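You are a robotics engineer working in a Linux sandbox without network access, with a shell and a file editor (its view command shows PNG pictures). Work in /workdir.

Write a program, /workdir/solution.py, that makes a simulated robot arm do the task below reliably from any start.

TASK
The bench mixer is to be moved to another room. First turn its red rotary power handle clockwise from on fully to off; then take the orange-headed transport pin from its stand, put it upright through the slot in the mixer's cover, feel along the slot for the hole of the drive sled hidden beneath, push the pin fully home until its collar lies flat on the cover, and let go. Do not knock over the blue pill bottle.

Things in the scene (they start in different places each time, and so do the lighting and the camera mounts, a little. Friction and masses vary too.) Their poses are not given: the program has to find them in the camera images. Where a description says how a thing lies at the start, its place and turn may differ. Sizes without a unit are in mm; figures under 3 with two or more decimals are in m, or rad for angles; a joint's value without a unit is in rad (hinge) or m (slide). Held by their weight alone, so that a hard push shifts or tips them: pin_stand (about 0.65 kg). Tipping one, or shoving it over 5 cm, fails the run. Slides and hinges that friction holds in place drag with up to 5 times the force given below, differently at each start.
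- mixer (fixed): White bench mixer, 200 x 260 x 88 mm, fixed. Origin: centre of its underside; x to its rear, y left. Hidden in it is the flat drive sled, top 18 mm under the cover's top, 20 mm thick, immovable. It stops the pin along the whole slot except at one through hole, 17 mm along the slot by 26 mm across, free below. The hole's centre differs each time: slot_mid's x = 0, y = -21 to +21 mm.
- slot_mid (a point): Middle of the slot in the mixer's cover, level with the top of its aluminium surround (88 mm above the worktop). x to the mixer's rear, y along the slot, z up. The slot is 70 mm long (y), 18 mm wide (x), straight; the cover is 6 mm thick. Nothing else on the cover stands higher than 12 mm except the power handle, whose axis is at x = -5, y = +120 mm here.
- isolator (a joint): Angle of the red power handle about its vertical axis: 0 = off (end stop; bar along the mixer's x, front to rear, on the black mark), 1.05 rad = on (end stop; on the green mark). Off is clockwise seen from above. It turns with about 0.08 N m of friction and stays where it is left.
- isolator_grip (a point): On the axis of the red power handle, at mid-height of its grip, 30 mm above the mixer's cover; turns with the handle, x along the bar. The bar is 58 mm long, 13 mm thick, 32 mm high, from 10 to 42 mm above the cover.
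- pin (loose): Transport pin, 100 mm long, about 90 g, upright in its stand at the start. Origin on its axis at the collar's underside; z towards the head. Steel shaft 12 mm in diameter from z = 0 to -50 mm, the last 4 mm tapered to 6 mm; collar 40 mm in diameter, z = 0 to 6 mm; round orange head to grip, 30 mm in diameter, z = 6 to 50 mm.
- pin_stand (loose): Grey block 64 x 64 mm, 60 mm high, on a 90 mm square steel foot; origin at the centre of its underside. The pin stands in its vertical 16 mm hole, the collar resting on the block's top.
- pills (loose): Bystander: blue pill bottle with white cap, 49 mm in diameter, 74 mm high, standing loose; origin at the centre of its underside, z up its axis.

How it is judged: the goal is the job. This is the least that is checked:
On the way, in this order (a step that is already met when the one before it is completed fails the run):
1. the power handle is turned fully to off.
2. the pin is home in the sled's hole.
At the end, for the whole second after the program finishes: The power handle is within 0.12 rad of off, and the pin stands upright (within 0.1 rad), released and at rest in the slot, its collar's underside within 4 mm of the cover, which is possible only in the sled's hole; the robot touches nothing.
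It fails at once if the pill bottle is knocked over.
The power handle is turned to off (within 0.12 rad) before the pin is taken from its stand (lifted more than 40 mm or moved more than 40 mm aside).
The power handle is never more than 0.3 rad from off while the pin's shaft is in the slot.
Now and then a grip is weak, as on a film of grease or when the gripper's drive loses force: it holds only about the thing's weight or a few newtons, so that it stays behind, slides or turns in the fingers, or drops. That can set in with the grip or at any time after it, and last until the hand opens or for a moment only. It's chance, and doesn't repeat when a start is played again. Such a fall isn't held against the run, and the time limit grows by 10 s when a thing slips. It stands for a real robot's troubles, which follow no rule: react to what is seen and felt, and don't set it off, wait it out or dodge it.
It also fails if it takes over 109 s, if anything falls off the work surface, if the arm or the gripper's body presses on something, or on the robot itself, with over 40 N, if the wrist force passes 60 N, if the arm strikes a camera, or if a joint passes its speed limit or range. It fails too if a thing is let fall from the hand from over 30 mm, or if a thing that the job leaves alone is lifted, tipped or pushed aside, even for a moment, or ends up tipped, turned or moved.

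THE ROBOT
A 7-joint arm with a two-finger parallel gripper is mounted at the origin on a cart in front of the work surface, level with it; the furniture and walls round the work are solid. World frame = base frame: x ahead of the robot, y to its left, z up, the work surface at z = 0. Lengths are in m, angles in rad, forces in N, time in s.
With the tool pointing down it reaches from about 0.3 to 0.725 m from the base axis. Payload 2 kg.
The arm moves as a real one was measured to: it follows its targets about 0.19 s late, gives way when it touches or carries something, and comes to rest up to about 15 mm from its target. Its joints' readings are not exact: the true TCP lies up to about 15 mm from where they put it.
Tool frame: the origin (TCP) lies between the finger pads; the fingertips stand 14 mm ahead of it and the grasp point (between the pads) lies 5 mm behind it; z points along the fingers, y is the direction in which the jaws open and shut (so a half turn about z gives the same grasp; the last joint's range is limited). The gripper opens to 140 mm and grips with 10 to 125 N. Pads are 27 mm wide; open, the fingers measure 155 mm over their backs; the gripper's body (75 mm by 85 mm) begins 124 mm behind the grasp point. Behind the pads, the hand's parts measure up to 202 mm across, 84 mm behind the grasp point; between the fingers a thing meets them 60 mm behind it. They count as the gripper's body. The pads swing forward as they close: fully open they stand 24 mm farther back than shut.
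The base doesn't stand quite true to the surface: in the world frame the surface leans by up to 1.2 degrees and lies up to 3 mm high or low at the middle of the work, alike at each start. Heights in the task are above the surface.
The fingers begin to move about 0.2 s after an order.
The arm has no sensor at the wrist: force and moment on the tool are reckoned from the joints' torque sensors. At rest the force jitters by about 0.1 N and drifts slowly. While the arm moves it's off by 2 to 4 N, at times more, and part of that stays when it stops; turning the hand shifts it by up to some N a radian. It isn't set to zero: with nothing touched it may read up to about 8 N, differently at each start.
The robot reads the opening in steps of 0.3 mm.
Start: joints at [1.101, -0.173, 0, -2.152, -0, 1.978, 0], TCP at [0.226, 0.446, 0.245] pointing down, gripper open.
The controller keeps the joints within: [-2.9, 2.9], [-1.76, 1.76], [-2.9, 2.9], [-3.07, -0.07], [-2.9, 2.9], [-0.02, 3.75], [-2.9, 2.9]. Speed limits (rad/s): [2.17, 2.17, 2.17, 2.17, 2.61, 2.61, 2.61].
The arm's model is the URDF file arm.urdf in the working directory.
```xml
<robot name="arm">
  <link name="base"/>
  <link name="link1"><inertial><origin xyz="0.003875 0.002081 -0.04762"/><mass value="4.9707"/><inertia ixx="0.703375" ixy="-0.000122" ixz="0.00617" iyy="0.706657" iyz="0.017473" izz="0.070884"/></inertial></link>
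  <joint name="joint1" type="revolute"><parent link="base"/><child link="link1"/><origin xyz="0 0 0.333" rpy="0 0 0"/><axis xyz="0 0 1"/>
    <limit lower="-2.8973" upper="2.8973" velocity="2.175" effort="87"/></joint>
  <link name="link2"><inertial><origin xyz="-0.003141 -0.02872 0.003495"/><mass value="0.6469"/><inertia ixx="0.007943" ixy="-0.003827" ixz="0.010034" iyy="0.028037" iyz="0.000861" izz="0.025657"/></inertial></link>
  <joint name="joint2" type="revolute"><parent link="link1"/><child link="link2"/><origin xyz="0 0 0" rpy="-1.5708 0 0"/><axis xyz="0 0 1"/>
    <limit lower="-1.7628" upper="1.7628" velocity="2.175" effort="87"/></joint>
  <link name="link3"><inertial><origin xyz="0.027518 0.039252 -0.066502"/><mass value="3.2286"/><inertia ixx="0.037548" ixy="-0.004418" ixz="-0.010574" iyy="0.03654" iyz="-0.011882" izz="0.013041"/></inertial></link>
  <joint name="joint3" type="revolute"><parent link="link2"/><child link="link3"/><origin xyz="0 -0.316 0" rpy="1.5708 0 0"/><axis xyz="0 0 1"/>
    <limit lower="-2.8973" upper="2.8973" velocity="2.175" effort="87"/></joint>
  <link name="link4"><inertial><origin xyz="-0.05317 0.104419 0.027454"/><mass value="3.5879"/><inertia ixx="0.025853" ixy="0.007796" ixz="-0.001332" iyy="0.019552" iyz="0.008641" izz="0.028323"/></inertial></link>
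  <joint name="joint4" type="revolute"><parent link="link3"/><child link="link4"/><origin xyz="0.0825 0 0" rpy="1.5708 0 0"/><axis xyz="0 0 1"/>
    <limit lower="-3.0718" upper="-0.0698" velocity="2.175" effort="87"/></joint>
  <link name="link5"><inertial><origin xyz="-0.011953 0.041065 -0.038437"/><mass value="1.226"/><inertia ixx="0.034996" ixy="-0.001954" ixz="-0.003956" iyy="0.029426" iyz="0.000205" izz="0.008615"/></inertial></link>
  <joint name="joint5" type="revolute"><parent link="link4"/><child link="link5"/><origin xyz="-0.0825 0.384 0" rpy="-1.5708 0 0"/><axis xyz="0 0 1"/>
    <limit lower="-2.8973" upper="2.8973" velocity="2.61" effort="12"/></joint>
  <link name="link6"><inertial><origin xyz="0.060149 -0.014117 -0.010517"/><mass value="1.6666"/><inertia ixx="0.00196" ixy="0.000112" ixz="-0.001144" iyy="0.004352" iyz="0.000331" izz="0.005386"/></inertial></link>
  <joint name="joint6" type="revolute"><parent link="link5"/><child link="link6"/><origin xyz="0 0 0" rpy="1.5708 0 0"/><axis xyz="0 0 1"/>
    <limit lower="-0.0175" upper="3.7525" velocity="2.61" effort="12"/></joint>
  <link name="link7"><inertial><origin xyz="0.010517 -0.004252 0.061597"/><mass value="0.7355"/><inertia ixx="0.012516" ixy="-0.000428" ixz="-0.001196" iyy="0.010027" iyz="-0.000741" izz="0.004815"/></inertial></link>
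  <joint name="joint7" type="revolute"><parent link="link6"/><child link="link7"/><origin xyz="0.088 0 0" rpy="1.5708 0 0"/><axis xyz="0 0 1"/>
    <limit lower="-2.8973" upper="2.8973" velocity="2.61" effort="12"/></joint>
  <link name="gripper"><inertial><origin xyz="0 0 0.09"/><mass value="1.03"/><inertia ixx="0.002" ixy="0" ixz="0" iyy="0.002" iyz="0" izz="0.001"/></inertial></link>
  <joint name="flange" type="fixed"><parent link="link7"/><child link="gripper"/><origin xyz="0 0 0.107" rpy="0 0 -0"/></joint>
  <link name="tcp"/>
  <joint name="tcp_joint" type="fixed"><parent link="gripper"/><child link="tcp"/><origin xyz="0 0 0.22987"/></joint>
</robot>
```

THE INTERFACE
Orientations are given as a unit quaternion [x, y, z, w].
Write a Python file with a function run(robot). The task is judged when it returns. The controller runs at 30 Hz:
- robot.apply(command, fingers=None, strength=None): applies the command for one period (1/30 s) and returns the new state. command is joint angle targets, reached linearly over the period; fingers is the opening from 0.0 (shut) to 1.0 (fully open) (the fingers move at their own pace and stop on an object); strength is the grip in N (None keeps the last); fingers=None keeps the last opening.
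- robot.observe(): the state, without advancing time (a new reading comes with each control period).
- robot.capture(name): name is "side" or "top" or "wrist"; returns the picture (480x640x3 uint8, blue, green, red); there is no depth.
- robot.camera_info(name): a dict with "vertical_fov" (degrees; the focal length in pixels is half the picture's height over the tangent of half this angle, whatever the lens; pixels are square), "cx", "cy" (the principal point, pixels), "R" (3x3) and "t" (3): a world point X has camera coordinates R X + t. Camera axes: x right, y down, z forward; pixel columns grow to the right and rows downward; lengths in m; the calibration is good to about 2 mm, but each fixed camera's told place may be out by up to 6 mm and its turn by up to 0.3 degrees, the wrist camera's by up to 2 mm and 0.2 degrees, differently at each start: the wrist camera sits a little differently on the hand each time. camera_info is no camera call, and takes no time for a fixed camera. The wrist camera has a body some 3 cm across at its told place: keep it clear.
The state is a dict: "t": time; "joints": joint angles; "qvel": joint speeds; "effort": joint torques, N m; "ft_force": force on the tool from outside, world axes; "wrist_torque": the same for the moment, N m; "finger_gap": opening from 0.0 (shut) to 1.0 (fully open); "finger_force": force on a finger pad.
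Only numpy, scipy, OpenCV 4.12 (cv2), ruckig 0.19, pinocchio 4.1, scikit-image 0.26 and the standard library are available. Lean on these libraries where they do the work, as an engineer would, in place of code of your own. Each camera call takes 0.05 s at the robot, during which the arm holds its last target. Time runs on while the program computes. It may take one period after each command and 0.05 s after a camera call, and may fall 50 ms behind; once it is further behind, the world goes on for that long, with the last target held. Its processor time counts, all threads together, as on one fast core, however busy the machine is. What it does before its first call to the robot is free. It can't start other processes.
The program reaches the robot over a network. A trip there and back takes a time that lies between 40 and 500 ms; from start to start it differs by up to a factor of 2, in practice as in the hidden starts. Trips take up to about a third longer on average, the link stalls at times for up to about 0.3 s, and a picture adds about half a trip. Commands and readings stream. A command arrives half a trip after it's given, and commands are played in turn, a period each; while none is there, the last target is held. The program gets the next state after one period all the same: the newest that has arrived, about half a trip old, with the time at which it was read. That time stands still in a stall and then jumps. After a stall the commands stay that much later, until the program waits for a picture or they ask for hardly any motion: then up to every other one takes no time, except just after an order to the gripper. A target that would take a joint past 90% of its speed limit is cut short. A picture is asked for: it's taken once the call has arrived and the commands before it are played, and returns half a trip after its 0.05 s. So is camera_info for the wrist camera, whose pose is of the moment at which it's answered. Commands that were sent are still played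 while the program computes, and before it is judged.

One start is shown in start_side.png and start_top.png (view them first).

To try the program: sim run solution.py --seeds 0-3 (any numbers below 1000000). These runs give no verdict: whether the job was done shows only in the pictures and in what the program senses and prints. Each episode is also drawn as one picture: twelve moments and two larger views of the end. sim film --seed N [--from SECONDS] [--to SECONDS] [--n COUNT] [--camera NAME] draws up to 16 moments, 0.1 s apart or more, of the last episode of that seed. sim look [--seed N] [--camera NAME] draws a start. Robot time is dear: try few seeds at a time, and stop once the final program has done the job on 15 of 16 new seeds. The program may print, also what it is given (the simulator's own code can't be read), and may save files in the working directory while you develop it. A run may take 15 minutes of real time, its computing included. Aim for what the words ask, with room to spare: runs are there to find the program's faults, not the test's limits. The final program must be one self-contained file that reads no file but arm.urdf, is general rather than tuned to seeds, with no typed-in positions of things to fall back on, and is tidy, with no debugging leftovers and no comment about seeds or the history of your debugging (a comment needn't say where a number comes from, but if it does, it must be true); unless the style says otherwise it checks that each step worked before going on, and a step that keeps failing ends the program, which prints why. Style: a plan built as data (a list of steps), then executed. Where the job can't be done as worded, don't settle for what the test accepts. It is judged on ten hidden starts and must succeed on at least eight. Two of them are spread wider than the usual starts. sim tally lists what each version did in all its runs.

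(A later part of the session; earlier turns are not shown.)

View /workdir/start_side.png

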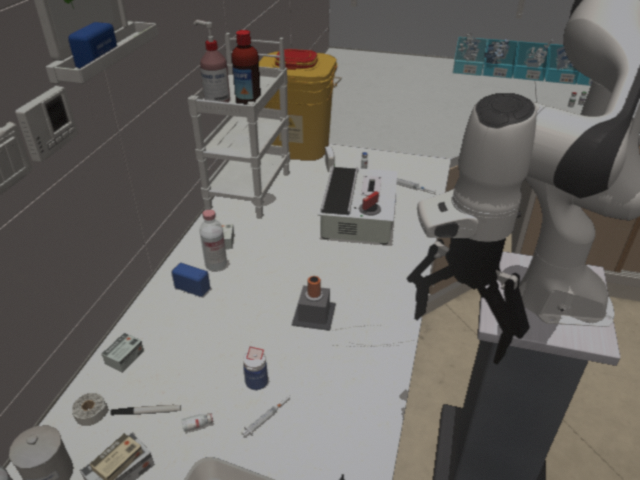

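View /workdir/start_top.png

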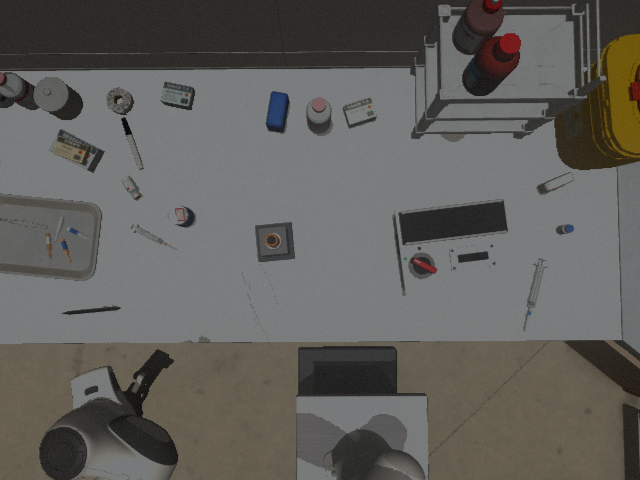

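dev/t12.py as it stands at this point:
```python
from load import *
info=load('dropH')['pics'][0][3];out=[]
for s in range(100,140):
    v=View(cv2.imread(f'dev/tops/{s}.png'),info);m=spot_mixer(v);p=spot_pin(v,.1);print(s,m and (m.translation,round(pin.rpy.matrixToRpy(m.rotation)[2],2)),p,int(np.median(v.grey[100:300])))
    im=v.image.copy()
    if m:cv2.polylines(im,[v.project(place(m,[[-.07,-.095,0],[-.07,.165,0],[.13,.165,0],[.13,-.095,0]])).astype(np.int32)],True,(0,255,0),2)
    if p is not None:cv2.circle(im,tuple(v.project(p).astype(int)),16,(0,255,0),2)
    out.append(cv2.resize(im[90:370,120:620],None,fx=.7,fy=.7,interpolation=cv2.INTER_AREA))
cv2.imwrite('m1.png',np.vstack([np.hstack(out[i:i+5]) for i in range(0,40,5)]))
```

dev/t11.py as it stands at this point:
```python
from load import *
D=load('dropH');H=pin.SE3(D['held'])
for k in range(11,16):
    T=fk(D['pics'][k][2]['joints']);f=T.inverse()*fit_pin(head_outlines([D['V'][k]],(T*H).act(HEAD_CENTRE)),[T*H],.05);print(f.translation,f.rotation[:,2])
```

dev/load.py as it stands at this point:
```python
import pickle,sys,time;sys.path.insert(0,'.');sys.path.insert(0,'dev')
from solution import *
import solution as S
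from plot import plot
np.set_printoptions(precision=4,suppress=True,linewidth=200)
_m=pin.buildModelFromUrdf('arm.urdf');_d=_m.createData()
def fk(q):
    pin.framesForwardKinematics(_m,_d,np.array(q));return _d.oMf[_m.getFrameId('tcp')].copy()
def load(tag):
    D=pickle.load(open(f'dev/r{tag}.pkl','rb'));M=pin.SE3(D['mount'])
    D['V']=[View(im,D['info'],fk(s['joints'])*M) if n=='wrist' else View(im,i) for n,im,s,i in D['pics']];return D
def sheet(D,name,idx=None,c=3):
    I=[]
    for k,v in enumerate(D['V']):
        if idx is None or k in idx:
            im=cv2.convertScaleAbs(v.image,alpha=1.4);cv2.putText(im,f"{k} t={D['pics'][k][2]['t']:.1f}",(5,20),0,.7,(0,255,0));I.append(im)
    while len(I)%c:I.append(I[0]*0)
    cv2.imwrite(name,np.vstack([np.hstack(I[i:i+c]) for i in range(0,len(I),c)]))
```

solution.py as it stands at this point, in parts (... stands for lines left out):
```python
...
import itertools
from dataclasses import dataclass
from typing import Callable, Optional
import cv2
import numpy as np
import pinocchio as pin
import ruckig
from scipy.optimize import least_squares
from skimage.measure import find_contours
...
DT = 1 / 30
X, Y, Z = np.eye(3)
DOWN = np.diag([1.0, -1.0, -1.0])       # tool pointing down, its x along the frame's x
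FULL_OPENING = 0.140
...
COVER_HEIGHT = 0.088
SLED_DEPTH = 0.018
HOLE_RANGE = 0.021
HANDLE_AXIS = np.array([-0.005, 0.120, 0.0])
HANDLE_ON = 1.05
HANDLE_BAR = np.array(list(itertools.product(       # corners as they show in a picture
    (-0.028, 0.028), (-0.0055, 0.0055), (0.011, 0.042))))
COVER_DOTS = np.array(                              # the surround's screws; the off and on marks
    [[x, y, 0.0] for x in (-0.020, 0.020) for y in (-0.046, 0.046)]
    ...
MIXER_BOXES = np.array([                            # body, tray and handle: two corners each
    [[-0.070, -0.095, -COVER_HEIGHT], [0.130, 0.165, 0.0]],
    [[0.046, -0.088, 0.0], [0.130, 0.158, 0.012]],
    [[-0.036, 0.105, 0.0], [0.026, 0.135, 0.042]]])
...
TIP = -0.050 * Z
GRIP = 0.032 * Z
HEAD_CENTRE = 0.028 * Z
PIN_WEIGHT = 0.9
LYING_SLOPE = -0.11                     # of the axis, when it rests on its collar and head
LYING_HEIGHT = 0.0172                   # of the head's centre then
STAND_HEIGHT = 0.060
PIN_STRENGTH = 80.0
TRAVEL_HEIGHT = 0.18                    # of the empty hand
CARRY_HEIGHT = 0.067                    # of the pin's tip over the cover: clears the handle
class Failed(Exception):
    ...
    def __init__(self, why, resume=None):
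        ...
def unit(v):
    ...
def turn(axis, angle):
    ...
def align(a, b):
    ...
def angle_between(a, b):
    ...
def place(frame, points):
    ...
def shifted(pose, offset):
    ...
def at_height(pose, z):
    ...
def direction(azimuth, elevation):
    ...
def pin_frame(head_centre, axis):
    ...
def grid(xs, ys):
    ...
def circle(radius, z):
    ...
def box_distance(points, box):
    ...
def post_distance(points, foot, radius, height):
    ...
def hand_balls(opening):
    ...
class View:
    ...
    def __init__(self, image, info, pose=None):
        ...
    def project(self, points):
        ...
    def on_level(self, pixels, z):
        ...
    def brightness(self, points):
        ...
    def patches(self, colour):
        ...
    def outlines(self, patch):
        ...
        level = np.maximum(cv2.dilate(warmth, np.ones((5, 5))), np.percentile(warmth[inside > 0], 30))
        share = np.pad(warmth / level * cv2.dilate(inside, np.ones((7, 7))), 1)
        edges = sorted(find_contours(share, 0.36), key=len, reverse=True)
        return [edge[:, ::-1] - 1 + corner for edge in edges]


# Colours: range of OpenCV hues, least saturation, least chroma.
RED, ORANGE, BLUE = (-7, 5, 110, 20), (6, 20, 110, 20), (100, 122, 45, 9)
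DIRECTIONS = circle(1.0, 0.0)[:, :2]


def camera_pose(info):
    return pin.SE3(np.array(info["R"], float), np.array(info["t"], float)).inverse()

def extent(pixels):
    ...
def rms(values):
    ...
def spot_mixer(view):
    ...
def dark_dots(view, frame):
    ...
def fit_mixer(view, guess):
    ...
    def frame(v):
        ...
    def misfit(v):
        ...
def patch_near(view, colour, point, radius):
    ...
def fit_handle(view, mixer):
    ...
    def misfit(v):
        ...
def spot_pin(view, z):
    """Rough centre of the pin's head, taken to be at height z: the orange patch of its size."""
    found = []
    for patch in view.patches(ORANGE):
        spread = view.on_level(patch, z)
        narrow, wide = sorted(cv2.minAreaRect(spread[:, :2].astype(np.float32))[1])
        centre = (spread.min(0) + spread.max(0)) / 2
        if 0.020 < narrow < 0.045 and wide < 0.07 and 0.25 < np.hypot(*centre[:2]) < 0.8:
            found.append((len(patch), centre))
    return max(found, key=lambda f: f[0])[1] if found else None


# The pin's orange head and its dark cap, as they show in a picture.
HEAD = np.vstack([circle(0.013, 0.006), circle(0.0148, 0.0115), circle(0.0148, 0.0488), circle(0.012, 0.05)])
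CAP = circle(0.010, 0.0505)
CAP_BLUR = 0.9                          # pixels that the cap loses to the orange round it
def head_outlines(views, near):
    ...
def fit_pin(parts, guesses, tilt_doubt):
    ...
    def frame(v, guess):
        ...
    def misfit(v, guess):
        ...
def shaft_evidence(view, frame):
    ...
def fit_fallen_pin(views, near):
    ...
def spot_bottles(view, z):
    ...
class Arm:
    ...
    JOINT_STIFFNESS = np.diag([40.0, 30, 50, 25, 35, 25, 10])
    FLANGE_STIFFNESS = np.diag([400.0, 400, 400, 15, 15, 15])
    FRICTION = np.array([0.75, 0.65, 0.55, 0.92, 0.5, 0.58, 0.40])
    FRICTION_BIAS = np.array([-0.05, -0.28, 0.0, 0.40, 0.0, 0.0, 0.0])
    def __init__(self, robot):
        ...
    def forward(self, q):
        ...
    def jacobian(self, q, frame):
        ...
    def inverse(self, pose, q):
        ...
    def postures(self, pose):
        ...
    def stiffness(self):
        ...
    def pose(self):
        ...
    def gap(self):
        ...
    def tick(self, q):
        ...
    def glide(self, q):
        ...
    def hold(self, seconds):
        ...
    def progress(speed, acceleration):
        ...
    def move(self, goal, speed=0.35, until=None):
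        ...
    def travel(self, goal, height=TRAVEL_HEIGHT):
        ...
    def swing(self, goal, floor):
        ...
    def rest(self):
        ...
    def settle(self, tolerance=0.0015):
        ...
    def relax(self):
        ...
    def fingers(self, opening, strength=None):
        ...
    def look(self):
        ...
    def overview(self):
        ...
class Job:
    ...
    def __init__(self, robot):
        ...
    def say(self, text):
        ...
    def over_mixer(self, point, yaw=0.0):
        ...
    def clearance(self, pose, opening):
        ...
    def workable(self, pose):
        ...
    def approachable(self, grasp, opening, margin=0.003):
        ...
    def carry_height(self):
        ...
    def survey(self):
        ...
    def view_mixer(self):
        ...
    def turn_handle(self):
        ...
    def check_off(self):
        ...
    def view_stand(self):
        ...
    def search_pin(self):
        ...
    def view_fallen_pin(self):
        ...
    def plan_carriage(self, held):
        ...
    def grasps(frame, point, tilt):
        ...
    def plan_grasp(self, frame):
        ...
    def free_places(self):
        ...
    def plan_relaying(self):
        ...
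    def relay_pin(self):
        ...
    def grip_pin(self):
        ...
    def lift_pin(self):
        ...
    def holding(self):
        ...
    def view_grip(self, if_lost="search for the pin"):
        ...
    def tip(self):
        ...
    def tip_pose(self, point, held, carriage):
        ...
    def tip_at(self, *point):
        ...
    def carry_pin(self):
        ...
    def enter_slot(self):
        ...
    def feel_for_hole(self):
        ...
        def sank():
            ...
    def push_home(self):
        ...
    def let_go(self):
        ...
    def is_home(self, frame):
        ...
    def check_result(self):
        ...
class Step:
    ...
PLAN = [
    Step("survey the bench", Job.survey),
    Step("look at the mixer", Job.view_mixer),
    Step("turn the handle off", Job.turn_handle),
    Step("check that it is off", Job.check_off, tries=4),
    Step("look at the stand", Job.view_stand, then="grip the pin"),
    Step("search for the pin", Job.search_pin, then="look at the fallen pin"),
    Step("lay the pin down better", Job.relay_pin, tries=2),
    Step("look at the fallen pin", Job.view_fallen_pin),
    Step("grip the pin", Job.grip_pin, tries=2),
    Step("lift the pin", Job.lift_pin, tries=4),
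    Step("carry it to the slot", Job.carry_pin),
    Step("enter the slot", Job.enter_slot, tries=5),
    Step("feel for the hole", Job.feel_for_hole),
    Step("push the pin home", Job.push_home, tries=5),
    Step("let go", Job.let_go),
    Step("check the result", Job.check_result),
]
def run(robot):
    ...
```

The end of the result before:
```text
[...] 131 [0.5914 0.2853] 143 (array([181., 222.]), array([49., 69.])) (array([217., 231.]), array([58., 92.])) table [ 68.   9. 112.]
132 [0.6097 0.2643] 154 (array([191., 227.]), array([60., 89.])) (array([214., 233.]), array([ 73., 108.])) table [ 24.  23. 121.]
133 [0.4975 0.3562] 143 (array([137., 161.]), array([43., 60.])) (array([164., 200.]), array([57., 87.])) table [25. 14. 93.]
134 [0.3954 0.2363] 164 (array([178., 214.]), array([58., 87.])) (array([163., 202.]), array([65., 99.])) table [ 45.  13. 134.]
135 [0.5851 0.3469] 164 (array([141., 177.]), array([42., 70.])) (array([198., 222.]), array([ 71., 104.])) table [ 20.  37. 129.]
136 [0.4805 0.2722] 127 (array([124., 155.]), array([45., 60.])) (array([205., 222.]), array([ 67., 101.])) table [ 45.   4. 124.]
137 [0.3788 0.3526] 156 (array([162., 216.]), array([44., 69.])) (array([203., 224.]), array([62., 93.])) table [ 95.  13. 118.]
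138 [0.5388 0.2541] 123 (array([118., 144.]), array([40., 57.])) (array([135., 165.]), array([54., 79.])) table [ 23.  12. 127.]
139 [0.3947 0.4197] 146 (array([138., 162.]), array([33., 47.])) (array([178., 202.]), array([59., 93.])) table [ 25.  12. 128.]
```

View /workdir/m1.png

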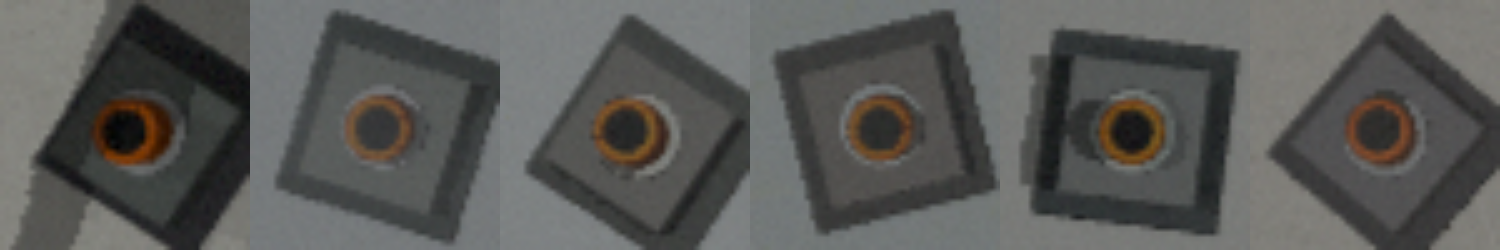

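```bash
cd /workdir; python3 - <<'E'
s=open('solution.py').read()
def rep(a,b):
    global s
    assert s.count(a)==1,a
    s=s.replace(a,b)
rep("(-7, 5, 110, 20), (6, 20, 110, 20)","(-7, 5, 85, 20), (6, 20, 72, 20)")
rep('''the orange patch of its size."""
    found = []
''','''the most vivid orange patch of its size."""
    warmth = view.image[..., 2].astype(int) - view.image[..., 0]
    found = []
''')
rep('''        if 0.020 < narrow < 0.045 and wide < 0.07 and 0.25 < np.hypot(*centre[:2]) < 0.8:
            found.append((len(patch), centre))
''','''        if 0.020 < narrow < 0.045 and wide < 0.07 and 0.25 < np.hypot(*centre[:2]) < 0.8:
            (left, top), (right, bottom) = np.maximum(patch.min(0) - 10, 0), patch.max(0) + 11
            contrast = warmth[patch[:, 1], patch[:, 0]].mean() - np.median(warmth[top:bottom, left:right])
            if contrast > 22:
                found.append((contrast, centre))
''')
open('solution.py','w').write(s)
E
python3 dev/t12.py > dev/new.txt; grep -c None dev/new.txt; awk '{print $0}' dev/new.txt | sed 's/.*)) //' | tr '\n' ' '; python3 dev/t11.py; cat > dev/t14.py <<'E'
from load import *
import glob
for tag in ['dropA','dropB','dropC','dropD','dropE','dropF','dropH']:
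    D=load(tag);print(tag,[None if (p:=spot_pin(v,.02)) is None else np.round(p[:2],2).tolist() for v,q in zip(D['V'],D['pics']) if q[0]=='top'])
for tag in ['6404','6434','6449','6457','6420','8793']:
    D=load(tag);H=pin.SE3(D['held']);o=[]
    for k in (4,5):
        T=fk(D['pics'][k][2]['joints']);f=fit_pin(head_outlines([D['V'][k]],(T*H).act(HEAD_CENTRE)),[T*H],.05);o.append(f and (T.inverse()*f).translation)
    print(tag,o)
E
python3 dev/t14.py; cat solution.py
```

```text
0
[0.5873 0.3515 0.1   ] 128 [0.5979 0.3102 0.1   ] 130 [0.5927 0.2685 0.1   ] 125 [0.4205 0.2745 0.1   ] 128 [0.5043 0.2402 0.1   ] 128 [0.468  0.1883 0.1   ] 129 [0.4373 0.3628 0.1   ] 125 [0.39   0.3295 0.1   ] 112 [0.5471 0.3238 0.1   ] 113 [0.5626 0.2377 0.1   ] 121 [0.4055 0.3232 0.1   ] 109 [0.5368 0.3471 0.1   ] 126 [0.376  0.1826 0.1   ] 112 [0.489  0.3159 0.1   ] 120 [0.459  0.1971 0.1   ] 122 [0.4534 0.1981 0.1   ] 120 [0.545  0.3091 0.1   ] 127 [0.5116 0.1833 0.1   ] 132 [0.4983 0.2814 0.1   ] 111 [0.4128 0.3789 0.1   ] 125 [0.6291 0.3524 0.1   ] 131 [0.4491 0.2983 0.1   ] 118 [0.611  0.2419 0.1   ] 113 [0.4543 0.2216 0.1   ] 127 [0.4077 0.2275 0.1   ] 127 [0.4608 0.1291 0.1   ] 117 [0.4416 0.2671 0.1   ] 119 [0.5767 0.2918 0.1   ] 109 [0.4469 0.1836 0.1   ] 132 [0.5802 0.1696 0.1   ] 109 [0.4915 0.1819 0.1   ] 120 [0.5903 0.2853 0.1   ] 108 [0.6097 0.2632 0.1   ] 127 [0.4975 0.3562 0.1   ] 117 [0.3954 0.2363 0.1   ] 130 [0.5851 0.3469 0.1   ] 119 [0.4816 0.2722 0.1   ] 122 [0.3787 0.3516 0.1   ] 114 [0.5389 0.2541 0.1   ] 122 [0.3957 0.4197 0.1   ] 124 [ 0.0222 -0.0022  0.0153] [-0.8995  0.001  -0.4368]
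[ 0.019  -0.0024  0.0096] [-0.8817  0.0057 -0.4718]
[ 0.0201 -0.0024  0.0114] [-0.8871  0.0062 -0.4615]
[ 0.0212 -0.0022  0.013 ] [-0.8938  0.0024 -0.4484]
[ 0.0221 -0.0022  0.0148] [-0.898   0.0014 -0.44  ]
dropA [[0.5, 0.31], [0.45, 0.22], [0.45, 0.22]]
dropB [[0.52, 0.28], [0.66, 0.22], [0.66, 0.22]]
dropC [[0.56, 0.27], [0.68, 0.2], None, [0.68, 0.2]]
dropD [[0.51, 0.29], [0.61, 0.05], None, [0.61, 0.05]]
dropE [[0.56, 0.27], [0.68, 0.04], None, [0.61, 0.08]]
dropF [[0.51, 0.29], [0.56, 0.15]]
dropH [[0.53, 0.24], None, [0.43, -0.4]]
6404 [None, None]
6434 [array([-0.0018, -0.0013,  0.0333]), array([-0.0021, -0.0014,  0.0318])]
6449 [array([-0.0024, -0.0024,  0.0323]), array([-0.0026, -0.0025,  0.0313])]
6457 [array([-0.0028, -0.0009,  0.0319]), array([-0.003 , -0.001 ,  0.0307])]
6420 [array([-0.0017, -0.    ,  0.0332]), array([-0.0014, -0.0001,  0.033 ])]
8793 [array([-0.0075, -0.0001,  0.0188]), array([-0.0074, -0.0002,  0.0189])]
"""Switch the bench mixer off, then lock its drive sled with the transport pin.

The job is the list PLAN at the end of the file. The top camera gives rough places; all fine
positions come from the wrist camera, and so share the errors of the joints' readings, which
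then cancel. The arm is a soft spring: it presses by aiming a little past a surface, and feels
by how far it gets.
"""
import itertools
from dataclasses import dataclass
from typing import Callable, Optional

import cv2
import numpy as np
import pinocchio as pin
import ruckig
from scipy.optimize import least_squares
from skimage.measure import find_contours

cv2.setNumThreads(1)

DT = 1 / 30
X, Y, Z = np.eye(3)
DOWN = np.diag([1.0, -1.0, -1.0])       # tool pointing down, its x along the frame's x
FULL_OPENING = 0.140

# The mixer, in the frame of the slot's middle.
COVER_HEIGHT = 0.088
SLED_DEPTH = 0.018
HOLE_RANGE = 0.021
HANDLE_AXIS = np.array([-0.005, 0.120, 0.0])
HANDLE_ON = 1.05
HANDLE_BAR = np.array(list(itertools.product(       # corners as they show in a picture
    (-0.028, 0.028), (-0.0055, 0.0055), (0.011, 0.042))))
COVER_DOTS = np.array(                              # the surround's screws; the off and on marks
    [[x, y, 0.0] for x in (-0.020, 0.020) for y in (-0.046, 0.046)]
    + [HANDLE_AXIS + [0.040 * np.cos(a), 0.040 * np.sin(a), -0.0015] for a in (0.0, HANDLE_ON)])
MIXER_BOXES = np.array([                            # body, tray and handle: two corners each
    [[-0.070, -0.095, -COVER_HEIGHT], [0.130, 0.165, 0.0]],
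    [[0.046, -0.088, 0.0], [0.130, 0.158, 0.012]],
    [[-0.036, 0.105, 0.0], [0.026, 0.135, 0.042]]])

# The pin, in its own frame: z runs from the collar's underside towards the head.
TIP = -0.050 * Z
GRIP = 0.032 * Z
HEAD_CENTRE = 0.028 * Z
PIN_WEIGHT = 0.9
LYING_SLOPE = -0.11                     # of the axis, when it rests on its collar and head
LYING_HEIGHT = 0.0172                   # of the head's centre then
STAND_HEIGHT = 0.060

PIN_STRENGTH = 80.0
TRAVEL_HEIGHT = 0.18                    # of the empty hand
CARRY_HEIGHT = 0.067                    # of the pin's tip over the cover: clears the handle


class Failed(Exception):
    """A step did not work; `resume` names the step to go back to, if not the same one."""

    def __init__(self, why, resume=None):
        super().__init__(why)
        self.resume = resume


# ------------------------------------------------------------------------------------ geometry

def unit(v):
    return v / np.linalg.norm(v)


def turn(axis, angle):
    return pin.exp3(axis * angle)


def align(a, b):
    """The smallest rotation that takes direction a to direction b."""
    return pin.Quaternion.FromTwoVectors(a, b).matrix()


def angle_between(a, b):
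    return np.arctan2(np.linalg.norm(np.cross(a, b)), a @ b)


def place(frame, points):
    return np.asarray(points) @ frame.rotation.T + frame.translation


def shifted(pose, offset):
    return pin.SE3(pose.rotation, pose.translation + offset)


def at_height(pose, z):
    return shifted(pose, Z * (z - pose.translation[2]))


def direction(azimuth, elevation):
    return np.r_[np.cos(elevation) * np.array([np.cos(azimuth), np.sin(azimuth)]), np.sin(elevation)]


def pin_frame(head_centre, axis):
    return pin.SE3(align(Z, axis), head_centre - HEAD_CENTRE[2] * axis)


def grid(xs, ys):
    """Points in the plane z = 0, one row for each x."""
    return np.stack(np.meshgrid(xs, ys, [0.0], indexing="ij"), -1)[:, :, 0]


def circle(radius, z):
    a = np.linspace(0, 2 * np.pi, 48, endpoint=False)
    return np.c_[radius * np.cos(a), radius * np.sin(a), np.full_like(a, z)]


def box_distance(points, box):
    """Signed distance of the points from a box given by two corners."""
    outside = np.maximum(box[0] - points, points - box[1])
    return np.linalg.norm(np.maximum(outside, 0), axis=1) + np.minimum(outside.max(1), 0)


def post_distance(points, foot, radius, height):
    """Signed distance of the points from an upright cylinder."""
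    return np.maximum(np.linalg.norm(points[:, :2] - foot[:2], axis=1) - radius,
                      points[:, 2] - foot[2] - height)


def hand_balls(opening):
    """Fingers, gripper, camera and wrist as balls in the tool's frame: centres and radii."""
    finger = [(-0.009, 0.004, 0.009, 0.004), (0.009, 0.004, 0.009, 0.004), (0, 0.002, -0.010, 0.012),
              (0, 0.010, -0.040, 0.016), (0, 0.022, -0.065, 0.020), (0, 0.020, -0.095, 0.024)]
    balls = np.array([(x, side * (opening / 2 + y), z, r) for x, y, z, r in finger for side in (-1, 1)]
                     + [(0, 0, -0.14, 0.05), (0, 0, -0.19, 0.05), (-0.08, 0, -0.21, 0.04),
                        (0, 0, -0.26, 0.06), (0, 0, -0.34, 0.09)])
    return balls[:, :3], balls[:, 3]


# -------------------------------------------------------------------------------------- vision

class View:
    """A picture with its pinhole camera."""

    def __init__(self, image, info, pose=None):
        self.image = image
        self.grey = cv2.GaussianBlur(image.mean(2, dtype=np.float32), (0, 0), 0.8)
        self.focal = image.shape[0] / 2 / np.tan(np.radians(info["vertical_fov"]) / 2)
        self.centre = np.array([info["cx"], info["cy"]])
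        self.pose = camera_pose(info) if pose is None else pose

    def project(self, points):
        local = (points - self.pose.translation) @ self.pose.rotation
        return local[..., :2] / local[..., 2:] * self.focal + self.centre

    def on_level(self, pixels, z):
        """Where the pixels' rays meet the level plane at height z."""
        xy = (np.asarray(pixels, float) - self.centre) / self.focal
        rays = np.concatenate([xy, np.ones_like(xy[..., :1])], -1) @ self.pose.rotation.T
        return self.pose.translation + rays * (z - self.pose.translation[2]) / rays[..., 2:]

    def brightness(self, points):
        """The grey level at each of a two-dimensional array of points."""
        return cv2.remap(self.grey, self.project(points).astype(np.float32), None, cv2.INTER_LINEAR,
                         borderMode=cv2.BORDER_REPLICATE)

    def patches(self, colour):
        """The pixels of each patch of a colour."""
        hsv = cv2.cvtColor(cv2.GaussianBlur(self.image, (0, 0), 0.8), cv2.COLOR_BGR2HSV).astype(int)
        low, high, saturation, least_chroma = colour
        chroma = hsv[..., 1] * hsv[..., 2] / 255
        mask = ((hsv[..., 0] - low) % 180 <= high - low) & (hsv[..., 1] > saturation) & (chroma > least_chroma)
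        mask = cv2.morphologyEx(mask.astype(np.uint8), cv2.MORPH_CLOSE, np.ones((3, 3)))
        count, labels, stats, _ = cv2.connectedComponentsWithStats(mask)
        return [np.argwhere(labels == k)[:, ::-1] for k in range(1, count)
                if stats[k, cv2.CC_STAT_AREA] >= 25]

    def outlines(self, patch):
        """Sub-pixel edges of a red or orange patch, the longest first; other hues are left out."""
        corner = np.maximum(patch.min(0) - 8, 0)
        end = patch.max(0) + 9
        crop = cv2.GaussianBlur(self.image[corner[1]:end[1], corner[0]:end[0]].astype(np.float32),
                                (0, 0), 0.8)
        warmth = crop[..., 2] - crop[..., 0]
        inside = np.zeros(warmth.shape, np.uint8)
        inside[tuple((patch - corner)[:, ::-1].T)] = 1
        hue, saturation = cv2.split(cv2.cvtColor(crop, cv2.COLOR_BGR2HSV))[:2]
        hue = (hue + 180) % 360
        warmth[(saturation > 0.55) & (np.abs(hue - np.median(hue[inside > 0])) > 14) & (inside == 0)] = 0
        level = np.maximum(cv2.dilate(warmth, np.ones((5, 5))), np.percentile(warmth[inside > 0], 30))
        share = np.pad(warmth / level * cv2.dilate(inside, np.ones((7, 7))), 1)
        edges = sorted(find_contours(share, 0.36), key=len, reverse=True)
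        return [edge[:, ::-1] - 1 + corner for edge in edges]


# Colours: range of OpenCV hues, least saturation, least chroma.
RED, ORANGE, BLUE = (-7, 5, 85, 20), (6, 20, 72, 20), (100, 122, 45, 9)
DIRECTIONS = circle(1.0, 0.0)[:, :2]


def camera_pose(info):
    return pin.SE3(np.array(info["R"], float), np.array(info["t"], float)).inverse()


def extent(pixels):
    """How far a shape reaches in each direction of the picture: its convex outline."""
    return (pixels @ DIRECTIONS.T).max(0)


def rms(values):
    return np.sqrt(np.mean(np.square(values)))


def spot_mixer(view):
    """Rough slot frame: the red patch that has the dark slot and tray in their places."""
    slot = grid([-0.003, 0.003], np.linspace(-0.028, 0.028, 8))
    tray = grid(np.linspace(0.062, 0.115, 5), np.linspace(-0.078, 0.142, 12))
    cover = grid([-0.035, -0.018, 0.018, 0.035], np.linspace(-0.07, 0.07, 12))
    best, best_contrast = None, 0.45
    for patch in view.patches(RED):
        spread = view.on_level(patch, COVER_HEIGHT + 0.035)
        if not 0.035 < np.ptp(spread[:, :2], axis=0).max() < 0.085:
            continue
        axis = np.r_[spread.mean(0)[:2], COVER_HEIGHT]
        for yaw in np.radians(np.arange(-180, 180, 1.5)):
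            frame = pin.SE3(turn(Z, yaw), axis - turn(Z, yaw) @ HANDLE_AXIS)
            dark1, dark2, light = (view.brightness(place(frame, p)).mean() for p in (slot, tray, cover))
            contrast = 1 - (dark1 + dark2) / (2 * light + 1)
            if contrast > best_contrast:
                best, best_contrast = frame, contrast
    return best


def dark_dots(view, frame):
    """Small round dark spots on and round the cover, as points in the frame's plane."""
    step, corner = 0.0008, np.array([-0.075, -0.10])
    plane = grid(np.arange(corner[0], 0.09, step), np.arange(corner[1], 0.21, step))
    grey = view.brightness(place(frame, plane))
    around = cv2.morphologyEx(grey, cv2.MORPH_CLOSE, cv2.getStructuringElement(cv2.MORPH_ELLIPSE, (15, 15)))
    dots = []
    for share in (0.6, 0.78):
        mask = (grey < share * around) & (around - grey > 12)
        _, _, stats, centres = cv2.connectedComponentsWithStats(mask.astype(np.uint8))
        width, height, area = stats[:, 2:].T
        dots.append(centres[(area >= 10) & (area <= 120) & (area > 0.55 * np.maximum(width, height) ** 2)])
    dots = np.vstack(dots)[:, ::-1] * step + corner
    return np.c_[dots, np.zeros(len(dots))]


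def fit_mixer(view, guess):
    """The slot frame from the dots on the cover, or None if too few of them are seen."""
    dots = dark_dots(view, guess)
    seen = dots @ [1, 1j, 0]            # as complex numbers, where a product turns and scales
    model = COVER_DOTS @ [1, 1j, 0]
    near = [np.flatnonzero(abs(seen - dot) < 0.045) for dot in model]
    best_score, matches = 0.0, []
    for a, b in itertools.combinations(range(len(model)), 2):
        for i, j in itertools.product(near[a], near[b]):
            scale = (seen[j] - seen[i]) / (model[b] - model[a])
            if abs(scale - 1) > 0.15:
                continue
            misses = abs((seen[i] + scale * (model - model[a]))[:, None] - seen)
            hits = np.flatnonzero(misses.min(1) < 0.003)
            score = np.sum(1 - misses.min(1)[hits] / 0.01)
            if score > best_score:
                best_score, matches = score, [(k, misses[k].argmin()) for k in hits]
    if len(matches) < 4:
        return None
    points = COVER_DOTS[[m[0] for m in matches]]
    pixels = view.project(place(guess, dots[[m[1] for m in matches]]))

    def frame(v):
        return pin.SE3(pin.exp3(v[3:]) @ guess.rotation, guess.translation + v[:3])

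    def misfit(v):
        return np.r_[(view.project(place(frame(v), points)) - pixels).ravel() / 0.25,
                     frame(v).rotation[:2, 2] / 0.015]

    fit = least_squares(misfit, np.zeros(6), x_scale=0.01)
    return frame(fit.x) if rms(fit.fun) < 3 else None


def patch_near(view, colour, point, radius):
    """The largest patch of the colour that lies within `radius` of the point, as seen."""
    limit = radius * view.focal / np.linalg.norm(point - view.pose.translation)
    near = [p for p in view.patches(colour) if np.linalg.norm(p.mean(0) - view.project(point)) < limit]
    return max(near, key=len, default=None)


def fit_handle(view, mixer):
    """The power handle's angle from off, or None if it is not seen."""
    patch = patch_near(view, RED, mixer.act(HANDLE_AXIS + 0.03 * Z), 0.03)
    if patch is None:
        return None
    outline = extent(view.outlines(patch)[0])

    def misfit(v):
        bar = HANDLE_BAR @ turn(Z, v[0]).T + HANDLE_AXIS
        return extent(view.project(place(mixer, bar)) + v[1:]) - outline

    fit = min((least_squares(misfit, [a, 0, 0]) for a in (0.0, HANDLE_ON)), key=lambda f: f.cost)
    return fit.x[0] if rms(fit.fun) < 3 else None


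def spot_pin(view, z):
    """Rough centre of the pin's head, taken to be at height z: the most vivid orange patch of its size."""
    warmth = view.image[..., 2].astype(int) - view.image[..., 0]
    found = []
    for patch in view.patches(ORANGE):
        spread = view.on_level(patch, z)
        narrow, wide = sorted(cv2.minAreaRect(spread[:, :2].astype(np.float32))[1])
< truncated lines 326-729 >
...HEIGHT)
        if head is None:
            raise Failed("the top camera does not show the pin")
        self.fallen = head

    def view_fallen_pin(self):
        """Measure from two sides how the pin lies, and where the bottle stands."""
        arm, head = self.arm, self.fallen
        arm.opening = FULL_OPENING
        rotation = turn(Z, np.arctan2(head[1], head[0])) @ DOWN
        views = []
        for side in (-0.04, 0.04):
            spot = np.r_[head[:2], max(head[2] + 0.10, TRAVEL_HEIGHT)] + rotation @ [0.03, side, 0.0]
            arm.travel(pin.SE3(rotation, spot))
            views.append(arm.look())
        self.pin = fit_fallen_pin(views, head)
        if self.pin is None:
            raise Failed("the wrist camera does not show how the pin lies", "search for the pin")
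        self.bottles += [foot for view in views for foot in spot_bottles(view, self.stand[2])]
        rise = head[2] - self.pin.act(HEAD_CENTRE)[2]
        if self.pin.rotation[2, 2] < 0 and abs(rise) < 0.012:       # it rests on the surface
            self.pin = shifted(self.pin, rise * Z)
        self.say(f"the pin is at {np.round(self.pin.translation, 3)}, "
                 f"its axis {np.round(self.pin.rotation[:, 2], 2)}")
        return "check the result" if self.is_home(self.pin) else None

    def plan_carriage(self, held):
        """The tool's turn over the slot for a pin held like this, or None if none will do."""
        upright = align(DOWN @ held.rotation[:, 2], Z) @ DOWN
        if upright[2, 2] < -0.95:
            return upright
        for yaw in np.radians([90, -90, 60, -60, 120, -120, 30, -30, 150, -150, 0, 180]):
            carriage = turn(Z, yaw) @ upright
            poses = [self.tip_pose([0, y, z], held, carriage)
                     for y in (-0.03, 0.03) for z in (TIP[2], CARRY_HEIGHT)]
            if all(self.clearance(p, 0.05) > 0.005 and self.workable(p) for p in poses):
                return carriage
        return None

    @staticmethod
    def grasps(frame, point, tilt):
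        """Tool poses on a point of a leaning or lying pin, tilted towards the pin's head."""
        jaws = unit(np.cross(Z, frame.rotation[:, 2]))
        approach = -turn(jaws, tilt) @ Z
        for rise, side in itertools.product((0.0, 0.004, 0.008), (1, -1)):
            yield pin.SE3(np.c_[np.cross(side * jaws, approach), side * jaws, approach],
                          frame.act(point) + rise * Z)

    def plan_grasp(self, frame):
        """A tool pose on the pin's head, the opening for it and the carriage to follow; or None."""
        axis = frame.rotation[:, 2]
        lean = angle_between(axis, Z)
        if lean < 0.15:
            rotation = align(self.mixer.rotation[:, 2], axis) @ self.mixer.rotation @ DOWN
            return pin.SE3(rotation, frame.act(GRIP)), 0.07, DOWN
        # The hand takes part of a fallen pin's lean now, and the rest when it holds it upright.
        for share in (0.47, 0.35) if lean > 1.0 else (1.0, 0.5, 0.0):
            for grasp in self.grasps(frame, GRIP, share * lean):
                if self.approachable(grasp, 0.048):
                    carriage = self.plan_carriage(grasp.inverse() * frame)
                    if carriage is not None:
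                        return grasp, 0.048, carriage
        return None

    def free_places(self):
        """Ways for the pin to lie on bare bench and be gripped well, the nearest first."""
        now = self.pin.act(HEAD_CENTRE)
        spots = [r * direction(a, 0.0) + Z * self.stand[2] for r in np.arange(0.47, 0.66, 0.03)
                 for a in np.arange(-0.6, 0.9, 0.05)]
        footprint = circle(1.0, 0.0) * np.linspace(0.01, 0.075, 12)[:, None, None]
        for spot in sorted(spots, key=lambda p: np.linalg.norm(p - now)):
            grey = self.bench.brightness(footprint + spot)
            if grey.min() < 0.75 * np.median(grey):
                continue
            for swing in (0.0, 0.6, -0.6, 1.2, -1.2):
                axis = direction(np.arctan2(spot[1], spot[0]) + np.pi + swing, LYING_SLOPE)
                frame = pin_frame(spot + LYING_HEIGHT * Z + HEAD_CENTRE[2] * axis * [1, 1, 0], axis)
                lifted = shifted(frame, 0.02 * Z)
                if any(self.approachable(g, 0.06, 0.015) for g in itertools.islice(self.grasps(lifted, GRIP, 0.8), 2)):
                    yield frame

    def plan_relaying(self):
        """Tool poses to take the lying pin from above and to lay it down better, and the opening."""
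        picks = [(grasp, opening) for point, opening in ((HEAD_CENTRE, 0.048), (0.4 * TIP, 0.028))
                 for grasp in self.grasps(self.pin, point, 0.0) if self.approachable(grasp, opening)]
        for frame in self.free_places() if picks else ():
            spin = np.arctan2(*frame.rotation[1::-1, 2]) - np.arctan2(*self.pin.rotation[1::-1, 2])
            for grasp, opening in picks:
                offset = turn(Z, spin) @ (grasp.translation - self.pin.translation)
                down = pin.SE3(turn(Z, spin) @ grasp.rotation, frame.translation + offset)
                if self.approachable(down, opening, 0.0):
                    return grasp, down, opening, frame
        raise Failed("there is no safe way to grip the pin where it lies", "search for the pin")

    def relay_pin(self):
        arm = self.arm
        grasp, down, opening, frame = self.plan_relaying()
        arm.opening = opening
        arm.travel(shifted(grasp, 0.035 * Z))
        arm.settle()
        arm.move(grasp, 0.1)
        arm.rest()
        arm.fingers(0.0, PIN_STRENGTH)
        arm.load = PIN_WEIGHT
        arm.travel(shifted(down, 0.02 * Z), self.carry_height() - 0.04)
        arm.move(shifted(down, -0.003 * Z), 0.05)
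        arm.rest()
        carried = arm.gap() > 0.006
        arm.load = 0.0
        arm.fingers(opening)
        if not carried:
            raise Failed("the pin is not in the fingers", "search for the pin")
        self.fallen = frame.act(HEAD_CENTRE)

    def grip_pin(self):
        arm = self.arm
        planned = self.plan_grasp(self.pin)
        if planned is None:
            if self.pin.rotation[2, 2] > 0.3:
                raise Failed("there is no safe way to grip the pin where it leans", "search for the pin")
            return "lay the pin down better"
        grasp, arm.opening, self.carriage = planned
        ready = shifted(grasp, -0.045 * grasp.rotation[:, 2])
        if np.linalg.norm(ready.translation - arm.target.translation) < 0.05:
            arm.move(ready, 0.2)
        else:
            # The joints' errors differ in another posture, so the pin is measured again.
            arm.travel(ready)
            centre = self.pin.act(HEAD_CENTRE)
            found = fit_pin(head_outlines([arm.look()], centre), [self.pin], 0.03)
            if found is not None:
                error = np.clip(found.act(HEAD_CENTRE) - centre, -0.02, 0.02)
                self.pin, grasp = shifted(self.pin, error), shifted(grasp, error)
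                arm.move(shifted(ready, error), 0.1)
        arm.move(grasp, 0.1)
        arm.settle(0.002)
        arm.fingers(0.0, PIN_STRENGTH)
        if self.holding() and arm.state["finger_force"] < 0.6 * PIN_STRENGTH:
            self.say("the grip feels weak: gripping again")
            arm.fingers(0.042)
            arm.fingers(0.0)
        self.held = arm.pose().inverse() * self.pin
        arm.relax()

    def lift_pin(self):
        arm = self.arm
        axis, held = self.pin.rotation[:, 2], self.held
        in_stand = axis[2] > 0.98 and np.linalg.norm(self.pin.translation - self.stand - STAND_HEIGHT * Z) < 0.015
        arm.load = PIN_WEIGHT
        arm.move(shifted(arm.target, 0.06 * axis if axis[2] > 0.3 else 0.03 * Z), 0.1)
        self.view_grip("look at the stand" if in_stand else "search for the pin")
        slide = (held.inverse() * self.held).translation[2]
        if in_stand and slide < -0.009:
            arm.move(shifted(arm.target, -(0.06 + slide) * axis), 0.06)
            arm.rest()
            arm.fingers(0.07)
            raise Failed("the pin slid in the fingers and is back in its stand", "look at the stand")

    def holding(self):
        return self.arm.gap() > 0.018

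    def view_grip(self, if_lost="search for the pin"):
        """Measure how the pin sits in the fingers now; returns the picture."""
        view = self.arm.look()
        if not self.holding():
            raise Failed("the pin is not in the fingers", if_lost)
        tool = self.arm.pose()
        parts = head_outlines([view], (tool * self.held).act(HEAD_CENTRE))
        found = fit_pin(parts, [tool * self.held], 0.05) or fit_pin(parts, [tool * self.held], 1.0)
        if found is not None:
            self.held = tool.inverse() * found
        return view

    # Putting it in.

    def tip(self):
        """Where the held pin's tip is in the slot's frame."""
        return self.mixer.actInv((self.arm.pose() * self.held).act(TIP))

    def tip_pose(self, point, held, carriage):
        """The tool pose that holds the pin upright with its tip at a point of the slot's frame."""
        rotation = align(carriage @ held.rotation[:, 2], Z) @ carriage
        return self.mixer * pin.SE3(rotation, np.asarray(point) - rotation @ held.act(TIP))

    def tip_at(self, *point):
        return self.tip_pose(point, self.held, self.carriage)

    def carry_pin(self):
        """Bring the pin to where the camera sees both it and the slot, and measure both."""
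        aside = 0.04 * unit(self.carriage[:2, 0])
        self.arm.travel(self.tip_at(*aside, 0.045), self.carry_height())
        self.mixer = fit_mixer(self.view_grip(), self.mixer) or self.mixer

    def enter_slot(self):
        arm = self.arm
        x, y = self.entry_offset, 0.002 - HOLE_RANGE
        arm.move(self.tip_at(x, y, 0.02), 0.15)
        arm.move(self.tip_at(x, y, 0.007), 0.08)
        arm.settle()
        arm.move(self.tip_at(x, y, -0.014), 0.04)
        arm.rest()
        if self.tip()[2] > -0.008 or not self.holding():
            arm.move(self.tip_at(x, y, 0.02), 0.08)
            before = self.held.act(TIP)
            self.view_grip()
            if np.linalg.norm(self.held.act(TIP) - before) > 0.004:
                raise Failed("the pin moved in the fingers")
            self.entry_offset = next(self.other_offsets)
            raise Failed("the pin stopped on the cover")

    def feel_for_hole(self):
        """Press the tip lightly on the sled and slide it along until it sinks."""
        arm = self.arm
        start = self.tip()[1]
        arm.move(self.tip_at(0, start, self.sled - 0.006), 0.04)
        arm.rest()
        level = self.tip()[2]
        depth = level - next(self.sweep_presses)
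        arm.move(self.tip_at(0, start, depth), 0.03)

        def sank():
            return self.tip()[2] < level - 0.0035

        for end in np.array([1, -1]) * (HOLE_RANGE + 0.012):
            if arm.move(self.tip_at(0, end, depth), 0.012, until=sank):
                return
            arm.rest()
            if sank():
                return
        self.view_grip()
        raise Failed("no hole was felt along the slot")

    def push_home(self):
        arm = self.arm
        y = self.tip()[1]
        arm.move(self.tip_at(0, y, -SLED_DEPTH - 0.020), 0.05)
        arm.rest()
        if self.tip()[2] < -SLED_DEPTH - 0.010:
            arm.move(self.tip_at(0, self.tip()[1], TIP[2] - 0.012), 0.04)
        self.view_grip()
        self.say(f"the tip is {-1000 * self.tip()[2]:.0f} mm down, at y = {1000 * self.tip()[1]:.0f} mm")
        if self.tip()[2] > -SLED_DEPTH - 0.015:
            self.sled = self.tip()[2]
            raise Failed("the pin is still on the sled", "feel for the hole")
        if self.tip()[2] > TIP[2] + 0.006:
            raise Failed("the pin is not fully home")

    def let_go(self):
        arm = self.arm
        arm.relax()
        arm.load = 0.0
        arm.fingers(0.05)
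        arm.move(shifted(arm.target, -0.07 * arm.target.rotation[:, 2]), 0.15)

    def is_home(self, frame):
        seat = self.mixer.inverse() * frame
        return seat.rotation[2, 2] > np.cos(0.15) and np.all(np.abs(seat.translation) < [0.012, 0.035, 0.012])

    def check_result(self):
        arm = self.arm
        arm.opening = 0.10
        self.arm.travel(self.over_mixer([0.035, 0.02, 0.11]))
        view = arm.look()
        self.mixer = fit_mixer(view, self.mixer) or self.mixer
        self.pin = fit_pin(head_outlines([view], self.mixer.act(HEAD_CENTRE)), [self.mixer], 0.1)
        if self.pin is None or not self.is_home(self.pin):
            raise Failed("the pin is not seen at home", "search for the pin")
        seat = self.mixer.inverse() * self.pin
        self.say(f"the pin is seen at {np.round(1000 * seat.translation)} mm from the slot's middle, "
                 f"{angle_between(seat.rotation[:, 2], Z):.2f} rad from upright")
        handle = fit_handle(view, self.mixer)
        if handle is not None and abs(handle) > 0.1:
            self.handle = handle
            self.turn_handle()
            raise Failed("the handle had moved from off")


@dataclass
class Step:
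    """An action, which raises Failed if it did not work and may return the step to go to."""

    name: str
    action: Callable[[Job], Optional[str]]
    tries: int = 3
    then: Optional[str] = None          # the next step, if not the one below


PLAN = [
    Step("survey the bench", Job.survey),
    Step("look at the mixer", Job.view_mixer),
    Step("turn the handle off", Job.turn_handle),
    Step("check that it is off", Job.check_off, tries=4),
    Step("look at the stand", Job.view_stand, then="grip the pin"),
    Step("search for the pin", Job.search_pin, then="look at the fallen pin"),
    Step("lay the pin down better", Job.relay_pin, tries=2),
    Step("look at the fallen pin", Job.view_fallen_pin),
    Step("grip the pin", Job.grip_pin, tries=2),
    Step("lift the pin", Job.lift_pin, tries=4),
    Step("carry it to the slot", Job.carry_pin),
    Step("enter the slot", Job.enter_slot, tries=5),
    Step("feel for the hole", Job.feel_for_hole),
    Step("push the pin home", Job.push_home, tries=5),
    Step("let go", Job.let_go),
    Step("check the result", Job.check_result),
]


def run(robot):
    job = Job(robot)
    names = [step.name for step in PLAN]
    failures = dict.fromkeys(names, 0)
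    index = 0
    while index < len(PLAN):
        step = PLAN[index]
        job.say(step.name)
        try:
            following = step.action(job) or step.then
        except Failed as failure:
            job.say(f"failed: {failure}")
            failures[step.name] += 1
            if failures[step.name] >= step.tries:
                job.say(f"giving up: '{step.name}' keeps failing")
                return
            following = failure.resume or step.name
        index = index + 1 if following is None else names.index(following)
    job.say("done")
```

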